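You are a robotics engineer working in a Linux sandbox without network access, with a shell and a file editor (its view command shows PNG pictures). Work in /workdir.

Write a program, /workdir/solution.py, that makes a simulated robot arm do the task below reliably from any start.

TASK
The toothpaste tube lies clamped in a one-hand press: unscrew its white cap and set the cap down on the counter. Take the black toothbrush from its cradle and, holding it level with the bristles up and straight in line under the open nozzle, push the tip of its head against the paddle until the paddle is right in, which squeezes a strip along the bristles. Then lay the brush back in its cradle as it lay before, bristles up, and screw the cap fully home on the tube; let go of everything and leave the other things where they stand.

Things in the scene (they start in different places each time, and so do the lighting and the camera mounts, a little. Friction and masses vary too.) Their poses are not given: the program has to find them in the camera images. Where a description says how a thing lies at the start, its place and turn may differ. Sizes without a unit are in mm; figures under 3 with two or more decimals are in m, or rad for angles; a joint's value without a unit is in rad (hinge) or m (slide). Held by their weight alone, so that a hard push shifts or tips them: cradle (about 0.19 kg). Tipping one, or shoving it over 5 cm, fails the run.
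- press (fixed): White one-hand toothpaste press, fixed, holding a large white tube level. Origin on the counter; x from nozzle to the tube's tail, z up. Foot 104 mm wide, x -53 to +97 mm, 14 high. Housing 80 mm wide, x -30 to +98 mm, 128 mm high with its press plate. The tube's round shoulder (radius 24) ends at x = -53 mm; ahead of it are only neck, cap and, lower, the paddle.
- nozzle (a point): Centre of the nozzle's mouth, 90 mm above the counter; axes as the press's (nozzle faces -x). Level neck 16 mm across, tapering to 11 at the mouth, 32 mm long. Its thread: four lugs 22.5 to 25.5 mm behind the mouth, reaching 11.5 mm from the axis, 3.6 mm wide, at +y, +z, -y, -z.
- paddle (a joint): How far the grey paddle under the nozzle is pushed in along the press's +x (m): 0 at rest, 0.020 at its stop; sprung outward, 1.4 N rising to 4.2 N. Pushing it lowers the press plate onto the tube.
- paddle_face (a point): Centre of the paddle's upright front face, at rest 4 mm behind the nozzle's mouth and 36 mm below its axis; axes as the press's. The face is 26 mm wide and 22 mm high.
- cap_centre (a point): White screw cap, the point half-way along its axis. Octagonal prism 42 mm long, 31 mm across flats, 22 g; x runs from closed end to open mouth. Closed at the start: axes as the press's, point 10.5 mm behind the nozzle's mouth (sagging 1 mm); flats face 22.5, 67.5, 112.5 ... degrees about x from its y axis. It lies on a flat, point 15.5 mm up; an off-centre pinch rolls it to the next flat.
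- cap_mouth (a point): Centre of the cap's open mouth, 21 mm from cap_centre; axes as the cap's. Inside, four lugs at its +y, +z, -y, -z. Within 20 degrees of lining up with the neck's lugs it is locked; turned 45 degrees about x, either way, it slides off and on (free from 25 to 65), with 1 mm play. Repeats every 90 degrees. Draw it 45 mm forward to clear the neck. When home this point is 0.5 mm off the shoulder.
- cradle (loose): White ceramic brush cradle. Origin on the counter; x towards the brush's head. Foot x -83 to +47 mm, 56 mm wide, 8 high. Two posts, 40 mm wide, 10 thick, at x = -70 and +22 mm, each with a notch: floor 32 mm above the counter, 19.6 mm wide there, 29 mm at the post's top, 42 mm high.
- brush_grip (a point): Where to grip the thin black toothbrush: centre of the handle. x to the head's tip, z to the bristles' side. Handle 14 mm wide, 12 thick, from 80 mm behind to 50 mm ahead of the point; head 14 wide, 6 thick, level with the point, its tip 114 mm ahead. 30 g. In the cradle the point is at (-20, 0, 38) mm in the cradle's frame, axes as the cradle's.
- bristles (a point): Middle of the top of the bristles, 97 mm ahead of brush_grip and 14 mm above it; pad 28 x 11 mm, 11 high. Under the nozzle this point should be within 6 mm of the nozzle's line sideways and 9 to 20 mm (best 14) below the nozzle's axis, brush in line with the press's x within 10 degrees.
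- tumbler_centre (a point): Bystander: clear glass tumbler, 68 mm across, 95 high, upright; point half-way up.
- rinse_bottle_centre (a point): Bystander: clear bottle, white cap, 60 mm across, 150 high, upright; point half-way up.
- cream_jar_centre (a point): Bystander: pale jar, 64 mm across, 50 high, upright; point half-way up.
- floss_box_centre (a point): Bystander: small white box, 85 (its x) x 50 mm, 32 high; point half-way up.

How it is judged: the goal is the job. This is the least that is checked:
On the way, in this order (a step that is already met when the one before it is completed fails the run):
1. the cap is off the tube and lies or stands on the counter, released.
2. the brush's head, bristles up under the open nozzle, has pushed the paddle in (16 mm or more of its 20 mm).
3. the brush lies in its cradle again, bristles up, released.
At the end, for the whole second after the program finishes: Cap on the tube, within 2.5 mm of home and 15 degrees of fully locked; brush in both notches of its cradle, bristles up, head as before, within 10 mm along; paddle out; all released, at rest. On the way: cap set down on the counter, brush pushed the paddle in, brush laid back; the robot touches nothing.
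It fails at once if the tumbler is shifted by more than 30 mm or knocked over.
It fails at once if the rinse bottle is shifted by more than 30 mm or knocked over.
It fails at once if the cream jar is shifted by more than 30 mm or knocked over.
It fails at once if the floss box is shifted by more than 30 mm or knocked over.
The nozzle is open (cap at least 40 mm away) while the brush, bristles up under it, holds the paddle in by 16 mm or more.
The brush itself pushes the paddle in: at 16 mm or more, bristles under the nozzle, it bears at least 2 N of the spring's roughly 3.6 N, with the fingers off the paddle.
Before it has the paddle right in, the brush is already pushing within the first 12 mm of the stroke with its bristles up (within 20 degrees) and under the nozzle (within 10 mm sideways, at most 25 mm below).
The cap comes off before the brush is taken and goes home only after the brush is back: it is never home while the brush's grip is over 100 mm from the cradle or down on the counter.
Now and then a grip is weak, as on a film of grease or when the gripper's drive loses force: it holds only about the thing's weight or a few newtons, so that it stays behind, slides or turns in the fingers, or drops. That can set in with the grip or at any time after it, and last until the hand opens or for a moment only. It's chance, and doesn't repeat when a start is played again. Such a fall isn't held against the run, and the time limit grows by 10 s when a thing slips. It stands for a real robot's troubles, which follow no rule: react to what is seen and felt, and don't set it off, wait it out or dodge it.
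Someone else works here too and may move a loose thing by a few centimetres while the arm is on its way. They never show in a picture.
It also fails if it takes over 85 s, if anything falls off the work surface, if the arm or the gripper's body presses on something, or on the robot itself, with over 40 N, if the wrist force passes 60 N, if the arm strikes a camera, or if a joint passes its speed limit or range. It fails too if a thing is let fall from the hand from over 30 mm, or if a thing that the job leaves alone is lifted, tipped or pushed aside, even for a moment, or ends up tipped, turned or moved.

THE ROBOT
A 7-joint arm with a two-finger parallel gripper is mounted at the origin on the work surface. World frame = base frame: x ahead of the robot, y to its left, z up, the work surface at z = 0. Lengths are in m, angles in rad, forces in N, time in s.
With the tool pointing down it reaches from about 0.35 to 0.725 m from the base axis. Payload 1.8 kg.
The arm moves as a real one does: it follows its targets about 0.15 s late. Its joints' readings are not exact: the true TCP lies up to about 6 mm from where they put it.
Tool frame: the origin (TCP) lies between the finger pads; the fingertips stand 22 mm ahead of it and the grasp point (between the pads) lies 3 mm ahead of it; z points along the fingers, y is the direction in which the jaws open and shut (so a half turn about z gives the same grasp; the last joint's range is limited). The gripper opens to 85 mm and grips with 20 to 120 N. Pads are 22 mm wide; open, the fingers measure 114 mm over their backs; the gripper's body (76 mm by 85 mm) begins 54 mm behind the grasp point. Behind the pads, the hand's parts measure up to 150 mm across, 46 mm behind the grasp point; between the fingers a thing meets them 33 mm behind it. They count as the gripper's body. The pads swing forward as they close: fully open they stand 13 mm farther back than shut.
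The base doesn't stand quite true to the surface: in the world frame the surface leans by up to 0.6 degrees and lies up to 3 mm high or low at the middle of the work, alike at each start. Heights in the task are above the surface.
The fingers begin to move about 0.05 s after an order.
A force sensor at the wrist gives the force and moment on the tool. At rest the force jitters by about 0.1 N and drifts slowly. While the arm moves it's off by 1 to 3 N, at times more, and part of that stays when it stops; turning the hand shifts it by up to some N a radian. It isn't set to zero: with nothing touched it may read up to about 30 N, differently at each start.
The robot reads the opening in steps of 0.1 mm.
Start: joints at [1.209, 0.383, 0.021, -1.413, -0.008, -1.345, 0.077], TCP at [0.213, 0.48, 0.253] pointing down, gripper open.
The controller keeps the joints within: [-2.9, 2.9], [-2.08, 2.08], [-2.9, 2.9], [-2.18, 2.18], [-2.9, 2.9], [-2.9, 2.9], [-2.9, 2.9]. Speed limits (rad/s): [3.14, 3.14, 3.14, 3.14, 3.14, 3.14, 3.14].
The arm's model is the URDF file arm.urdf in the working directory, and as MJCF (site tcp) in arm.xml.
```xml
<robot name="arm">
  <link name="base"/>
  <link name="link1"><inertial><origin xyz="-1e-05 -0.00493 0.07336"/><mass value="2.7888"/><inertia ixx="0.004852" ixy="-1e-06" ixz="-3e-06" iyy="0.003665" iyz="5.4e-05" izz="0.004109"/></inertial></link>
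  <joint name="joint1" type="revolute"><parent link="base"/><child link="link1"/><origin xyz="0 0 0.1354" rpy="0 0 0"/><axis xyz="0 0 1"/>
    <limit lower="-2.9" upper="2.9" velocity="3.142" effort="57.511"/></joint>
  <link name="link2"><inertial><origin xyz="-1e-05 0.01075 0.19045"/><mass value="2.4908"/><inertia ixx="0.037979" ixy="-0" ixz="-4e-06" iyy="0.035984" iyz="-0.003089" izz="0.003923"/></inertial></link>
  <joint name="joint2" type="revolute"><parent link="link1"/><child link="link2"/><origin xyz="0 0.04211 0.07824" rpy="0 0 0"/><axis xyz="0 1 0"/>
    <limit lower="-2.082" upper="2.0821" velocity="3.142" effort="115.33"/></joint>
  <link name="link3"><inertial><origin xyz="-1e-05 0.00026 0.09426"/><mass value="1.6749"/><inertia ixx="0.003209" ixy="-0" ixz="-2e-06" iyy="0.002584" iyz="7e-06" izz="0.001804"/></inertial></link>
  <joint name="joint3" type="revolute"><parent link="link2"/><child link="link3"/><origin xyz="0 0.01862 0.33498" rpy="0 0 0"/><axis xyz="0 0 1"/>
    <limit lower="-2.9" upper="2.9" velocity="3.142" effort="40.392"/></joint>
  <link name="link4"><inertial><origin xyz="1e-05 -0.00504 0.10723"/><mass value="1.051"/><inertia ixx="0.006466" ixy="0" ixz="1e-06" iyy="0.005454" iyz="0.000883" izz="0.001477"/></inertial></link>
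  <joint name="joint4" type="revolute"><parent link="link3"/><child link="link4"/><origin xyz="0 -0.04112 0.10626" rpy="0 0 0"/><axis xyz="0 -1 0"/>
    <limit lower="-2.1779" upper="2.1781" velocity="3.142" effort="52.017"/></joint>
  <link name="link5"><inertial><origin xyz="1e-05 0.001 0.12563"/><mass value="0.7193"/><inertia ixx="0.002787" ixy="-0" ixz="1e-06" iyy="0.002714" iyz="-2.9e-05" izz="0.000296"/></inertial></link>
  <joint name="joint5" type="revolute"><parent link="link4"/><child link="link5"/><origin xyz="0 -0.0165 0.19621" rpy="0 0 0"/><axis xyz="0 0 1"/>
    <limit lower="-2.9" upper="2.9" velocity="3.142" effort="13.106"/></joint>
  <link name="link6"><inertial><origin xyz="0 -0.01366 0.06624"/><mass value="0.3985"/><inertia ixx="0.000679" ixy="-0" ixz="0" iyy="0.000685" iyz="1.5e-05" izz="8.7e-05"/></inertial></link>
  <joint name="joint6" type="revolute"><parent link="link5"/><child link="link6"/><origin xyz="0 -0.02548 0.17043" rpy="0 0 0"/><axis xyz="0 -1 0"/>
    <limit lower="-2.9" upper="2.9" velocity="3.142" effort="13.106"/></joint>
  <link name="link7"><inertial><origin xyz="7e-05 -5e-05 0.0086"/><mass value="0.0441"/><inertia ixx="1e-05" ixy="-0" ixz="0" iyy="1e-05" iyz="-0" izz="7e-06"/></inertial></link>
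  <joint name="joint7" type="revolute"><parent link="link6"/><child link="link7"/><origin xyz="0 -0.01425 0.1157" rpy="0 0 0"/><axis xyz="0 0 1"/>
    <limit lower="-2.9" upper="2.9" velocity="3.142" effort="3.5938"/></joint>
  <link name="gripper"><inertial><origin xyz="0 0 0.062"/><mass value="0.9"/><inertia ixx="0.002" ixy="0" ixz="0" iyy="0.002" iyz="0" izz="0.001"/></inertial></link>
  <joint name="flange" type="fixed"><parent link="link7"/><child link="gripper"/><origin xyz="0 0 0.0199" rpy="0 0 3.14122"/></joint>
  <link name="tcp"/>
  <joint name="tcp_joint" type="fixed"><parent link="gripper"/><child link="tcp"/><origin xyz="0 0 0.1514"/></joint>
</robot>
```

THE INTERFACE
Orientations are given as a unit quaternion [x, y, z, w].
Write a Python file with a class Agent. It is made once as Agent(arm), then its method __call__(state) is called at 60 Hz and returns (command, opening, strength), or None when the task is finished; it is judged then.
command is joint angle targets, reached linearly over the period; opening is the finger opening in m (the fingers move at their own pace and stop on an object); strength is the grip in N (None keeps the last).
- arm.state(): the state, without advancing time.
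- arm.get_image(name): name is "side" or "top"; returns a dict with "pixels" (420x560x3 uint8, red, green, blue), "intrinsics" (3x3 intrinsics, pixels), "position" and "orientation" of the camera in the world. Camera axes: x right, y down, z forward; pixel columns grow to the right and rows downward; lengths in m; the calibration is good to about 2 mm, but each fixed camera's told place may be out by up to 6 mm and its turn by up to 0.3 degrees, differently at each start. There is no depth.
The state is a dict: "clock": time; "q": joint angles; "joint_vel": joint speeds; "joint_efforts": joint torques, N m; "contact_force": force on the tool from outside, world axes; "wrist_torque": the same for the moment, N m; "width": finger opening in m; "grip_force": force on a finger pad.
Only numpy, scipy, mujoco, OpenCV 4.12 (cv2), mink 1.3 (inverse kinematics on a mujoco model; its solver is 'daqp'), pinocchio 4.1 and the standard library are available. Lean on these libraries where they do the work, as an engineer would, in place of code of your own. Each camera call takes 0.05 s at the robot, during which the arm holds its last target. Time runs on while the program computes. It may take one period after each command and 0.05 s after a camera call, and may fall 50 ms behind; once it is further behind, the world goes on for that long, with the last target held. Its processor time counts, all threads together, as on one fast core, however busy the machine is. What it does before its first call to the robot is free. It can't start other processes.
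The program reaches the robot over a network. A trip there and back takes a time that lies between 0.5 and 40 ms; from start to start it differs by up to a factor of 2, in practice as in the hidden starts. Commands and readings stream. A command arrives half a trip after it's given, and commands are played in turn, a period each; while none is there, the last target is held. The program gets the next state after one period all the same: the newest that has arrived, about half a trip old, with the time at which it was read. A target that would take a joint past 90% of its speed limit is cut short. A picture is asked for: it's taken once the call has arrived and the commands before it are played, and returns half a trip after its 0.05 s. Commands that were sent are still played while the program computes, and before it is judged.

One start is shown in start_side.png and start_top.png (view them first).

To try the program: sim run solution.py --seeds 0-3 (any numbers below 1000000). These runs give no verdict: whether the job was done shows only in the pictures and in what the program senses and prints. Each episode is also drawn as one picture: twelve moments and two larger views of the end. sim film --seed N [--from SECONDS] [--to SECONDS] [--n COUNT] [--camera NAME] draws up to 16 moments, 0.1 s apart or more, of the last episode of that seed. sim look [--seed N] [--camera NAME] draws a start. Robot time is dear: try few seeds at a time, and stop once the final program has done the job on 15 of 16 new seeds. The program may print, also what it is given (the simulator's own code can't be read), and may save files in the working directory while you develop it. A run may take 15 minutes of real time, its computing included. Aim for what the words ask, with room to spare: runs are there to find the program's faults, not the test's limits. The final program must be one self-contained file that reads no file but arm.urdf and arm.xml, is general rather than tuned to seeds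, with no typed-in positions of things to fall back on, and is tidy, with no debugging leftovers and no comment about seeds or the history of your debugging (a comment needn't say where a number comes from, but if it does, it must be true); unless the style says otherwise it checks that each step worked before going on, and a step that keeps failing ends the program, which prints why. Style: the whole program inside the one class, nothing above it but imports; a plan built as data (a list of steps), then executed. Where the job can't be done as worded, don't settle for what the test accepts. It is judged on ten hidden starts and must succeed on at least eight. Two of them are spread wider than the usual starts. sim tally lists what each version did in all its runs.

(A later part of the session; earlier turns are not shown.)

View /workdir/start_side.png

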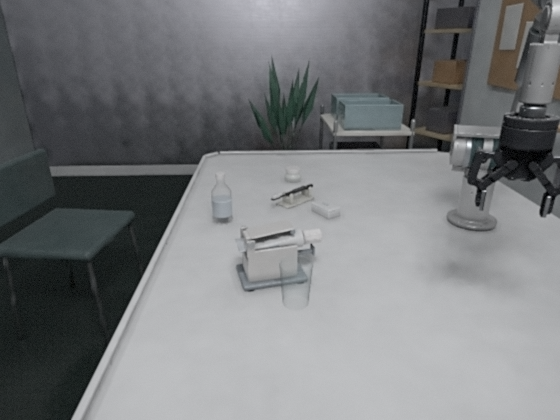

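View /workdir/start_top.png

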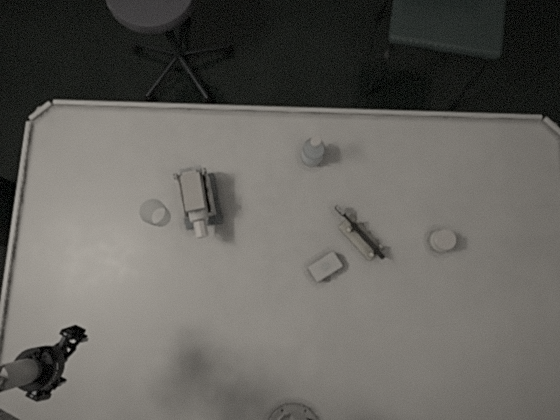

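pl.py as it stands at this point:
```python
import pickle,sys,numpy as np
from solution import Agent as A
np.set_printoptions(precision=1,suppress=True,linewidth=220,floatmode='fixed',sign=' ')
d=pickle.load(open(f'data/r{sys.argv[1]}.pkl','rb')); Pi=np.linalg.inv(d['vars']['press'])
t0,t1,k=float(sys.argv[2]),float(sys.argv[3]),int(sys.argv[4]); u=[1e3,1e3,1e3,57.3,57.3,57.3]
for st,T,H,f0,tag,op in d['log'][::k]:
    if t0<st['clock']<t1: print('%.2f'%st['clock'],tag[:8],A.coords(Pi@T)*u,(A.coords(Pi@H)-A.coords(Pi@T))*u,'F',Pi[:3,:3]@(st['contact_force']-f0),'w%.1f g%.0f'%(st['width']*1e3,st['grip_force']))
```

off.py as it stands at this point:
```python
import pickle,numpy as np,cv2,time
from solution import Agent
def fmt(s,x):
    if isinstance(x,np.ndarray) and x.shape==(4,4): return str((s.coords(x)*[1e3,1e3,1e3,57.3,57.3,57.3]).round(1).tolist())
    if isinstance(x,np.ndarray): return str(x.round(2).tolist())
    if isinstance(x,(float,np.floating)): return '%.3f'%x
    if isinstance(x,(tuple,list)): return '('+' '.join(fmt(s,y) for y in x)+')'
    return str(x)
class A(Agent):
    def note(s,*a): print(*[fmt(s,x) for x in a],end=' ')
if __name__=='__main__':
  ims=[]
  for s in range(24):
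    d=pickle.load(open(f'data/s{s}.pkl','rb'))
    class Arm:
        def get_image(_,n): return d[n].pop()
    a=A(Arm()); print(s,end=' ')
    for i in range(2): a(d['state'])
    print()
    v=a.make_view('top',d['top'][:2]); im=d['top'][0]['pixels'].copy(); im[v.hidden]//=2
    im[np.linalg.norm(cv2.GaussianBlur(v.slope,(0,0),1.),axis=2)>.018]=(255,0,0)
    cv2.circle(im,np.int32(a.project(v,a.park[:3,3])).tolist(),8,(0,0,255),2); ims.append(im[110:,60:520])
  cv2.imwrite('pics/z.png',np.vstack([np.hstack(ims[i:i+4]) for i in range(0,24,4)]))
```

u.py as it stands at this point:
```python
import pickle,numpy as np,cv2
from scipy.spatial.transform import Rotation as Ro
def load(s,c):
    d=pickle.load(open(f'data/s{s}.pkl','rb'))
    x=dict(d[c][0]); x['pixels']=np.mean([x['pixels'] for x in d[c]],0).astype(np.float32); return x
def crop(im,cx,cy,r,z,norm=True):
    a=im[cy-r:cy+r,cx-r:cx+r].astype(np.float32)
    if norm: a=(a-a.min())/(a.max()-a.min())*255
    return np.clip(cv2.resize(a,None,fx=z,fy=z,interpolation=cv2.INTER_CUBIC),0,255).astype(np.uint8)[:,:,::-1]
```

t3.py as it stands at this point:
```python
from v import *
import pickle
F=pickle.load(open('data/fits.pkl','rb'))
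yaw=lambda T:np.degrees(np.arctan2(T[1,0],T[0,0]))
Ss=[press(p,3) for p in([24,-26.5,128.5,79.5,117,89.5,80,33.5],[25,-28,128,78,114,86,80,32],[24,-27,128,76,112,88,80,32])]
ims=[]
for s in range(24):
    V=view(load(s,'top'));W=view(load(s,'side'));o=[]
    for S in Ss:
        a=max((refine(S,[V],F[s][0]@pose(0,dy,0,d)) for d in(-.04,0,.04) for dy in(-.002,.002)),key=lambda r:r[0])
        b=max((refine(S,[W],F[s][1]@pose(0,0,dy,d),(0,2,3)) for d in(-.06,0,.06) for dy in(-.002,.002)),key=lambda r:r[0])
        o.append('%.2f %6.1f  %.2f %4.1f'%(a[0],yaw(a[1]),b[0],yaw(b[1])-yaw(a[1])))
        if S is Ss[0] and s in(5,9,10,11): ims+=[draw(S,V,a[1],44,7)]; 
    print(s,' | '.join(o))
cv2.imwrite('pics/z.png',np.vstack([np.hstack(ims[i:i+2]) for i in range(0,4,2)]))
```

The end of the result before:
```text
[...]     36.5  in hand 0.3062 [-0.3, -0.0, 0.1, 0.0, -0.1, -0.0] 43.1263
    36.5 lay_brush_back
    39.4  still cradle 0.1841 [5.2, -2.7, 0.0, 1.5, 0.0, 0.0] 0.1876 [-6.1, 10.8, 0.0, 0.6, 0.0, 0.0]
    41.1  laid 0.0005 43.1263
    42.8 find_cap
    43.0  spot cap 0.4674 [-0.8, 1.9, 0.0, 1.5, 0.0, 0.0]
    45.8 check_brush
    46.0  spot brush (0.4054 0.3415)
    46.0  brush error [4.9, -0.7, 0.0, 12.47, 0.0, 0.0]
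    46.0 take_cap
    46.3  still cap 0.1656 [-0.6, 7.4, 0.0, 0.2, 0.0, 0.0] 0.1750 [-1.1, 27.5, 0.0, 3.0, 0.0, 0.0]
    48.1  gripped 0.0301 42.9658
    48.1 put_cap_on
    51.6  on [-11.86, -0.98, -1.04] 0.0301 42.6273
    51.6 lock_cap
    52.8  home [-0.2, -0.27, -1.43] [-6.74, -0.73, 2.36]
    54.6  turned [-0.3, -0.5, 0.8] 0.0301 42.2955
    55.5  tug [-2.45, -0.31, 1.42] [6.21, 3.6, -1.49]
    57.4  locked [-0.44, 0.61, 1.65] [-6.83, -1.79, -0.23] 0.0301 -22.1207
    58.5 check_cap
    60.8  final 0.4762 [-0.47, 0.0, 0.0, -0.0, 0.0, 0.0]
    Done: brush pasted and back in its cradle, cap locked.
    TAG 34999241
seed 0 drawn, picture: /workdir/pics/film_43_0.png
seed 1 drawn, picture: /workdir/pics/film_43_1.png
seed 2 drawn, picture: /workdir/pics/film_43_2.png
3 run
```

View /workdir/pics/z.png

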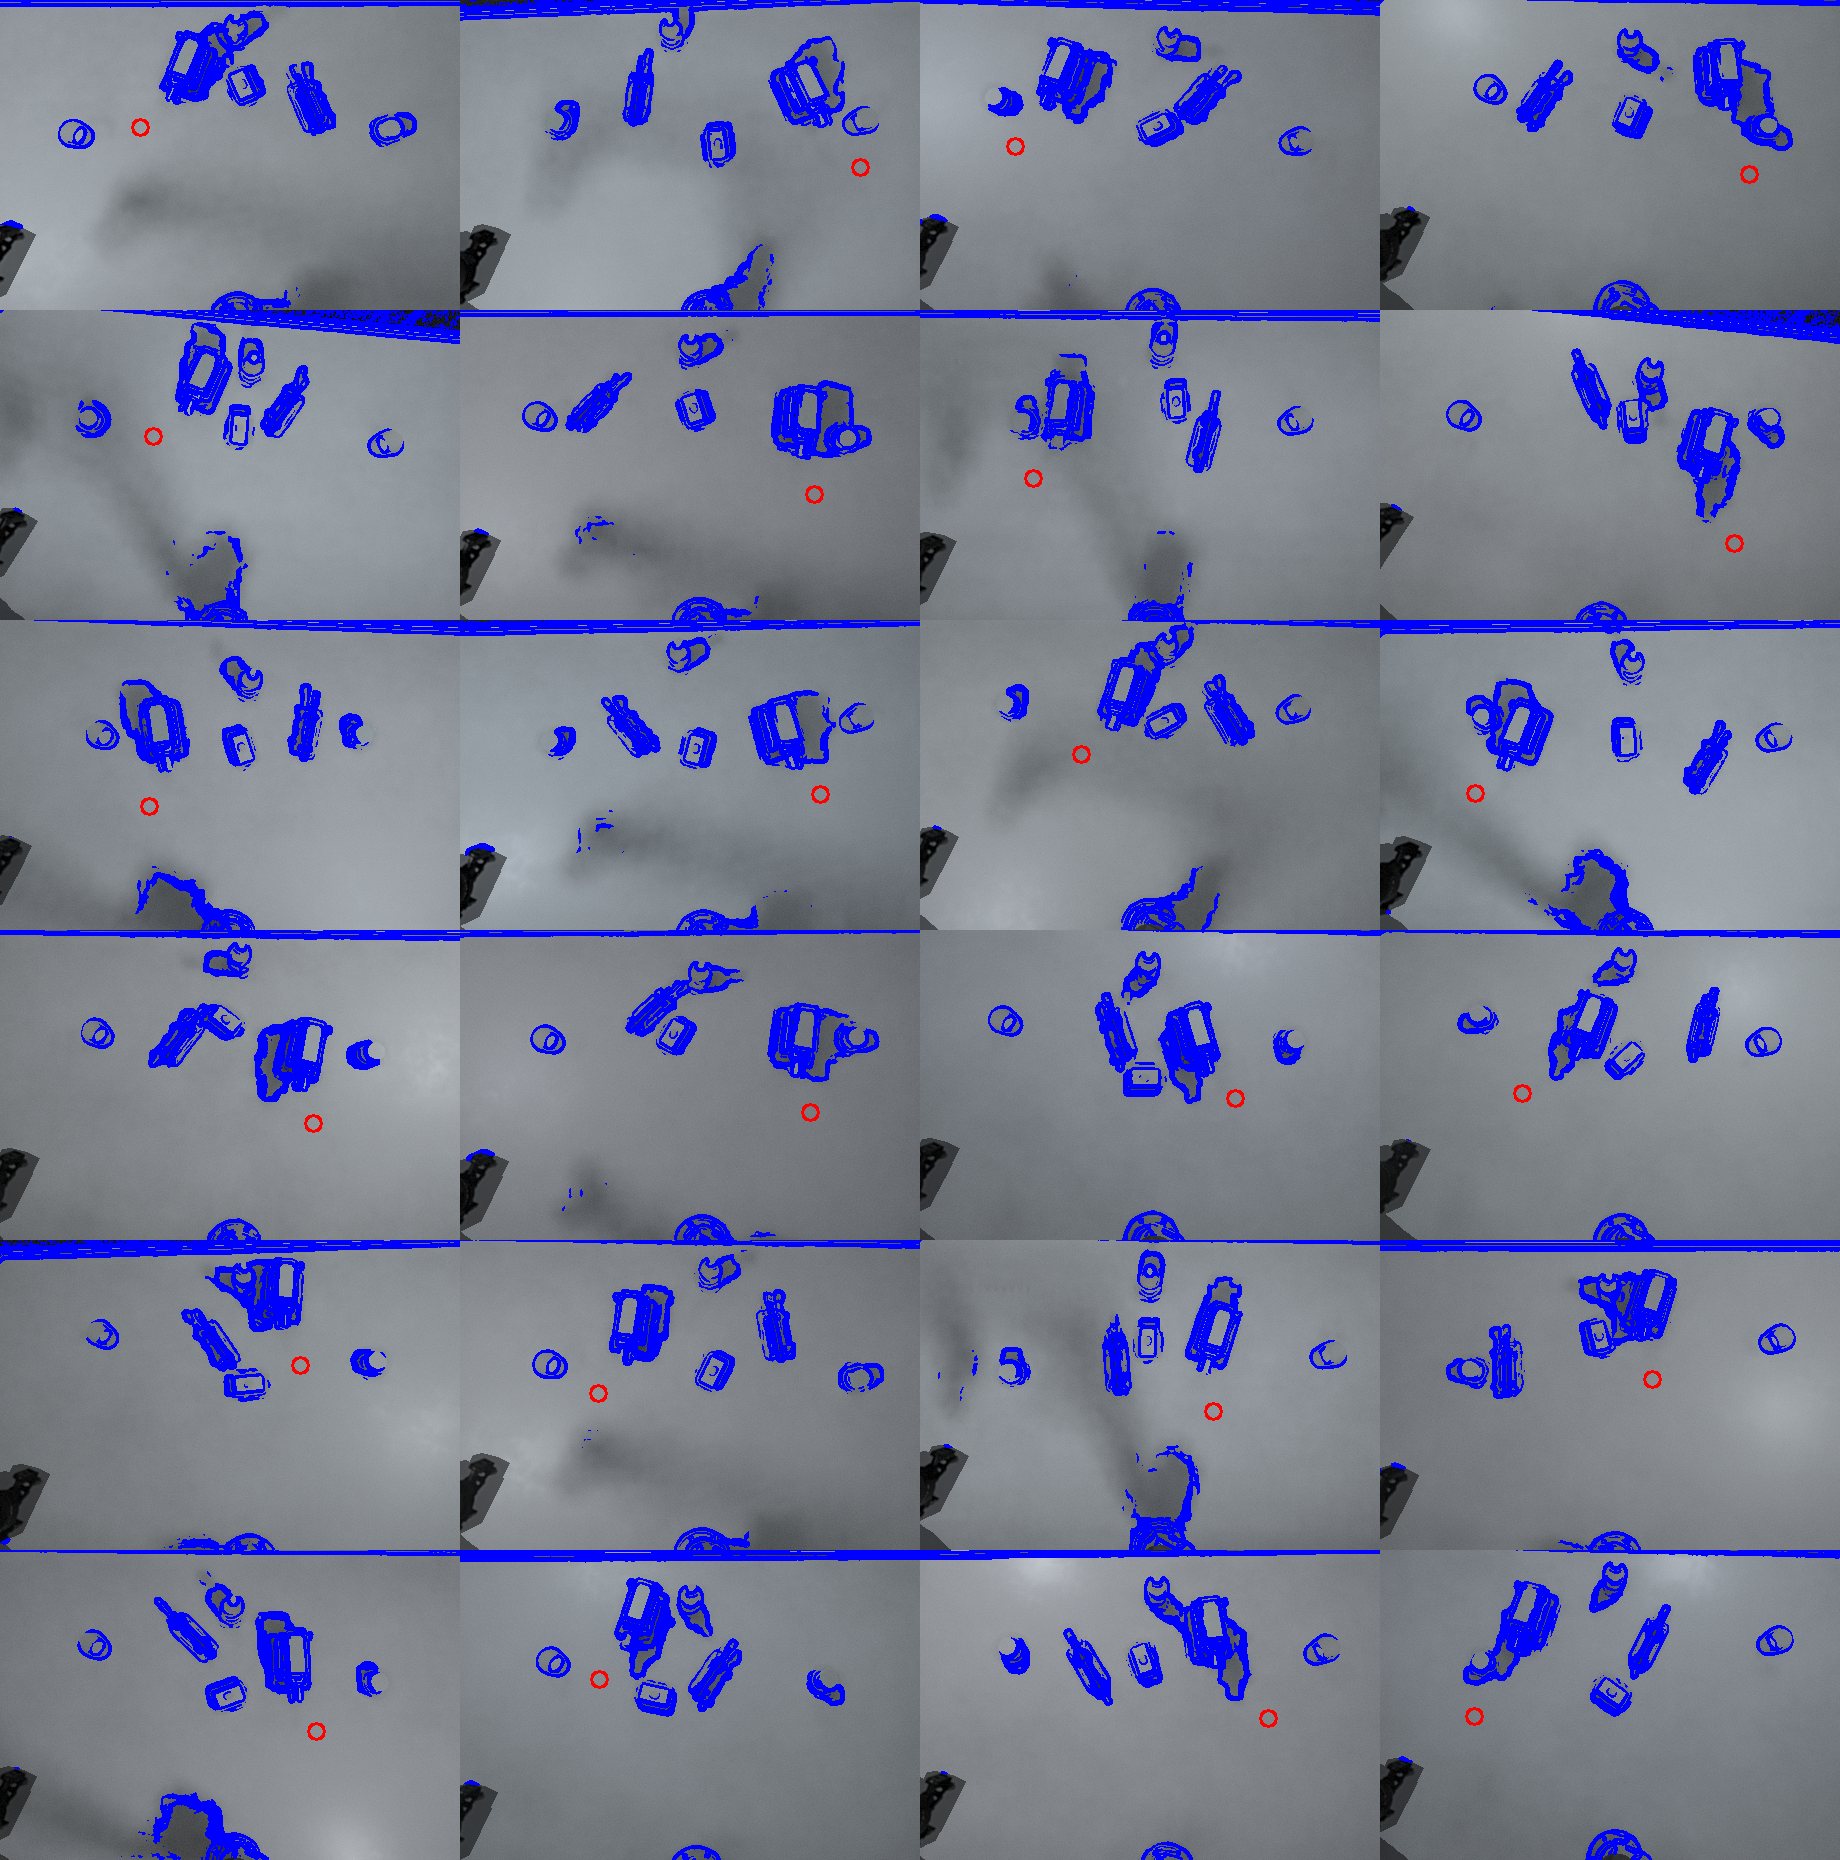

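```bash
cd /workdir; ls -la data/r*; python pl.py 2 51.5 58.5 8; cat > sh.py <<'E'
import sys
from off import *
from u import crop
def views(seed):
    d=pickle.load(open(f'data/r{seed}.pkl','rb')); a=A(None); vars(a).update(d['vars']); out=[]
    for s in d['shots']:
        a.camera_shift[s['name']]=s['shift']; a.hand=s['hand']; a.state=dict(width=s['width']); a.sensed.update(s['q'])
        v=a.make_view(s['name'],s['shots']); v.px=np.mean([x['pixels'] for x in s['shots']],0); v.t=s['t']; v.name=s['name']; v.hand=s['hand']; v.tag=s.get('tag'); out.append(v)
    return a,out
def tile(a,v,p,r=40,z=4,things=()):
    c=np.clip(a.project(v,p).astype(int),r,[559-r,419-r]); im=crop(v.px,c[0],c[1],r,z).copy()
    m=cv2.resize(np.uint8(v.hidden[c[1]-r:c[1]+r,c[0]-r:c[0]+r]),None,fx=z,fy=z,interpolation=0); cv2.drawContours(im,cv2.findContours(m,1,1)[0],-1,(0,160,0))
    for th,T in things:
        for q in (a.outline(th,v,T).pixels-c+r+.5)*z-.5: cv2.circle(im,np.int32(q.round()).tolist(),1,(0,0,255),-1)
    cv2.putText(im,'%.1f'%v.t,(3,15),0,.5,(255,0,0)); return im
def sheet(ims,n=6,f='pics/z.png'):
    ims=ims+[ims[0]*0]*(-len(ims)%n); cv2.imwrite(f,np.vstack([np.hstack(ims[i:i+n]) for i in range(0,len(ims),n)]))
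if __name__=='__main__':
    a,V=views(sys.argv[1]); ims=[]
    for v in V[2:]: ims.append(tile(a,v,a.place(v.hand,[.03,0,-.03]) if v.hand[2,3]<.125 else a.place(a.press,[-.12,0,.04])))
    for v in V[6:8]+V[-6:-4]: ims.append(tile(a,v,a.cradle[:3,3]))
    sheet(ims)
E
python sh.py 2
```

View /workdir/pics/z.png

```text
-rw-r--r-- 1 agent agent 39724701 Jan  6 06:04 data/r0.pkl
-rw-r--r-- 1 agent agent  2826525 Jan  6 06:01 data/r1.pkl
-rw-r--r-- 1 agent agent 33605303 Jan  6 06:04 data/r2.pkl
-rw-r--r-- 1 agent agent  2826525 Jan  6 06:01 data/r3.pkl
51.60 put_cap_ [-87.2  -5.4  99.1  -0.0  -0.0  22.5] [-3.5  0.2  0.0  0.0  0.0  0.0] F [-0.5 -0.8  0.1] w30.1 g43
51.73 lock_cap [-85.3  -5.6  99.1  -0.0  -0.0  22.5] [-2.8  0.4  0.0  0.0  0.0  0.0] F [-0.4 -0.3  0.3] w30.1 g43
51.87 lock_cap [-83.4  -5.6  99.1  -0.0  -0.0  22.5] [-2.5  0.2  0.0  0.0  0.0  0.0] F [-0.6 -0.1  0.1] w30.1 g43
52.00 lock_cap [-81.6  -5.6  99.1  -0.0  -0.0  22.5] [-2.5  0.2  0.0  0.0  0.0  0.0] F [-0.4 -0.0  0.3] w30.1 g43
52.13 lock_cap [-79.7  -5.6  99.1  -0.0  -0.0  22.5] [-2.5  0.2 -0.0  0.0  0.0  0.0] F [ 0.5 -0.3  0.3] w30.1 g43
52.27 lock_cap [-77.8  -5.6  99.1  -0.0  -0.0  22.5] [-2.5  0.2  0.0  0.0  0.0  0.0] F [ 0.0 -0.1 -0.0] w30.1 g43
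52.40 lock_cap [-75.9  -5.7  99.1  -0.0  -0.0  22.5] [-2.9  0.4 -0.0 -0.1  0.1  0.0] F [-1.4 -0.6 -0.1] w30.1 g43
52.53 lock_cap [-74.0  -6.5  99.1   0.0  -0.2  22.5] [-4.6  1.9 -0.3 -0.2  0.6  0.2] F [-2.9 -1.9  1.3] w30.1 g43
52.67 lock_cap [-75.1  -7.1  99.0   0.1  -0.3  22.5] [-3.5  2.6 -0.2 -0.2  0.8  0.2] F [-6.2 -2.6  2.2] w30.1 g43
52.80 lock_cap [-76.8  -7.4  98.8   0.1  -0.3  22.5] [-1.9  2.9 -0.0 -0.2  0.8  0.2] F [-6.2 -2.7  2.3] w30.1 g43
52.93  home [-79.1  -7.6  98.7   0.2  -0.3  22.1] [ 0.4  3.1  0.0 -0.3  0.7  0.7] F [-6.9 -3.8  5.4] w30.1 g43
53.07  home [-80.6  -7.2  99.3   0.2  -0.3  20.0] [ 1.9  2.7 -0.6 -0.4  0.6  2.6] F [-4.1 -1.7  4.0] w30.1 g43
53.20  home [-79.5  -5.5 100.6   0.2  -0.4  15.4] [ 0.6  0.3 -1.5 -0.1  0.1  5.6] F [-0.9  1.6  1.6] w30.1 g43
53.33  home [-78.0  -3.7 100.9   0.2  -0.3   8.6] [-1.2 -0.9 -0.2  0.2 -0.0  8.5] F [-0.8  0.0  0.0] w30.1 g42
53.47  home [-76.4  -2.1 101.1   0.1  -0.2   0.5] [-2.4 -1.5 -0.3  0.0  0.3 10.4] F [-0.9 -0.7 -0.1] w30.1 g43
53.60  home [-74.8  -1.2 101.0   0.1  -0.4  -7.6] [-3.8  0.1 -0.7 -0.5  0.9 11.1] F [-2.4 -0.5 -0.5] w30.1 g43
53.73  home [-74.0  -0.3 101.4   0.3  -0.7 -14.6] [-4.6  1.2 -1.2 -0.7  1.2 10.2] F [-1.5 -0.6  3.8] w30.1 g43
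53.87  home [-73.3   0.3 102.1   0.4  -1.0 -19.5] [-5.3  2.3 -2.0 -0.7  1.4  8.0] F [-3.0 -1.2  4.6] w30.1 g43
54.00  home [-73.7   0.2 103.0   0.5  -1.2 -22.0] [-5.0  3.4 -2.9 -0.8  1.3  5.0] F [-3.2 -1.6  4.0] w30.1 g43
54.13  home [-73.1  -0.2 103.8   0.5  -1.4 -22.5] [-5.7  4.4 -3.9 -0.7  1.2  2.5] F [-2.2 -0.6  2.8] w30.1 g43
54.27  home [-73.3  -0.2 104.0   0.6  -1.3 -22.5] [-5.5  4.6 -4.1 -0.6  1.0  1.4] F [-3.8 -0.3  0.3] w30.1 g43
54.40  home [-74.1   0.2 103.7   0.5  -1.1 -22.5] [-4.8  3.5 -3.0 -0.4  0.7  0.9] F [-4.4  0.1 -0.3] w30.1 g43
54.53  home [-75.1   0.8 103.2   0.5  -0.8 -22.5] [-3.8  2.8 -2.3 -0.2  0.5  0.7] F [-4.3  0.7 -1.6] w30.1 g42
54.67  turned [-77.0   1.3 102.7   0.4  -0.7 -22.5] [-1.8  2.4 -1.7 -0.1  0.4  0.6] F [-3.6  1.0 -1.6] w30.1 g42
54.80  turned [-79.7   1.8 102.2   0.3  -0.5 -22.5] [ 0.8  1.9 -1.0 -0.1  0.3  0.5] F [-2.7  1.7 -1.9] w30.1 g42
54.93  turned [-82.4   2.6 101.7   0.3  -0.3 -22.5] [ 3.4  1.3 -0.1  0.0 -0.1  0.4] F [-1.5  1.3 -2.2] w30.1 g42
55.07  turned [-85.0   3.8 101.0   0.2  -0.0 -22.5] [ 5.9  0.1  0.6  0.3 -0.6  0.2] F [ 0.9  3.2 -1.7] w30.1 g43
55.20  turned [-88.7   5.9 100.0   0.1   0.4 -22.5] [ 7.8 -2.1  1.3  0.5 -0.9  0.0] F [ 2.6  3.6 -1.8] w30.1 g43
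55.33  turned [-92.3   9.2  98.2   0.0   1.1 -22.5] [11.3 -5.5  3.3  0.5 -1.7 -0.1] F [ 6.8  5.6 -4.3] w30.1 g42
55.47  turned [-91.7  12.8  96.5   0.0   1.5 -22.5] [10.7 -9.0  5.0  0.3 -1.7 -0.1] F [ 7.7  6.2 -3.7] w30.1 g42
55.60  tug [-90.4  15.0  95.7   0.0   1.8 -22.5] [  9.5 -10.9   5.8  -0.1  -1.7  -0.6] F [ 5.4  2.6 -0.5] w30.1 g43
55.73  tug [-88.0  15.1  95.8   0.1   1.7 -22.5] [  7.2 -10.5   5.2  -0.6  -1.3  -1.0] F [ 2.7 -1.1  1.4] w30.1 g43
55.87  tug [-85.6  14.1  96.6   0.2   1.4 -22.5] [ 4.9 -8.3  3.5 -0.5 -0.7 -1.1] F [ 1.5 -3.3  3.9] w30.1 g43
56.00  tug [-83.2  11.9  98.0   0.2   0.9 -22.5] [ 2.5 -6.0  2.1 -0.5 -0.1 -1.1] F [ 1.2 -4.4  4.3] w30.1 g43
56.13  tug [-80.9   8.1 100.6   0.3   0.1 -22.5] [ 0.4 -2.2 -0.6 -0.7  0.6 -0.9] F [-2.7 -6.4  9.2] w30.1 g43
56.27  tug [-78.6   4.0 103.6   0.2  -0.7 -22.5] [-1.9  1.8 -3.6 -0.3  1.1 -0.7] F [-1.6 -5.5  5.2] w30.1 g43
56.40  tug [-76.1   1.0 104.9   0.1  -1.0 -22.5] [-4.5  4.7 -4.7  0.2  0.9 -0.3] F [ 1.0 -4.5  1.6] w30.1 g43
56.53  tug [-73.7  -0.6 105.3   0.0  -1.1 -22.5] [-7.2  6.2 -4.7  0.1  0.9  0.4] F [ 0.4 -2.8  0.7] w30.1 g43
56.67  tug [-71.3  -1.3 105.4  -0.0  -1.1 -22.5] [-8.6  6.8 -4.1  0.1  0.8  0.7] F [-0.6 -0.3 -1.1] w30.1 g43
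56.80  tug [-68.7  -1.4 105.5  -0.1  -1.0 -22.5] [-10.2   6.0  -3.6   0.3   0.7   0.6] F [-0.7 -0.3 -1.0] w30.1 g43
56.93  tug [-66.2  -1.0 103.9  -0.1  -0.7 -22.5] [-12.6   5.5  -1.8   0.1   0.9   0.9] F [-2.1  0.1 -7.4] w30.1 g42
57.07  tug [-67.2   0.0 102.1  -0.1  -0.5 -22.5] [-11.5   4.6  -0.1  -0.1   1.3   0.8] F [-6.7 -0.2 -3.3] w30.1 g42
57.20  tug [-70.3   1.7 100.7  -0.1  -0.2 -22.5] [-8.4  2.9  1.3 -0.2  1.2  0.6] F [-8.5 -0.7 -0.5] w30.1 g42
57.33  tug [-73.8   3.4  99.6   0.0  -0.0 -22.5] [-4.9  1.2  2.3 -0.3  1.0  0.5] F [-7.6 -0.7  1.2] w30.1 g43
57.47  locked [-75.4   4.0  99.2   0.0   0.1 -22.5] [-3.4  0.8  2.7 -0.2  0.8  0.3] F [-6.3 -2.2 -0.7] w30.1 g42
57.60  locked [-75.4   4.0  99.2   0.0   0.1 -22.5] [ 1.8  1.5  3.5  0.2 -0.3  0.3] F [ 3.3  5.2 -3.2] w33.3 g0
57.73  locked [-75.4   4.0  99.2   0.0   0.1 -22.5] [ 4.1 -1.5  3.0  0.1 -0.1  0.3] F [-1.3  0.2 -0.5] w42.6 g0
57.87  locked [-75.4   4.0  99.2   0.0   0.1 -22.5] [ 3.3 -1.2  2.7 -0.0 -0.1  0.3] F [-1.5 -0.3  1.4] w50.0 g0
58.00  locked [-75.7   5.8 103.6   0.0   0.1 -22.5] [ 0.7 -0.9 -2.8  0.2 -0.1  0.1] F [-0.7 -0.7  0.7] w50.0 g0
58.13  locked [-77.0  13.1 121.3   0.0   0.1 -22.5] [ -1.3  -7.2 -20.1   0.2   0.3  -0.1] F [-0.7 -0.0 -0.8] w50.0 g0
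58.27  locked [-78.6  21.6 141.6   0.0   0.1 -22.5] [  2.0 -11.9 -26.0  -0.0   0.1  -0.2] F [-0.4 -2.4 -0.0] w50.0 g0
58.40  locked [-79.3  25.0 149.9   0.0   0.1 -22.5] [  3.6  -8.9 -14.7  -0.2  -0.1  -0.2] F [ 0.1  0.1  2.1] w50.0 g0
```

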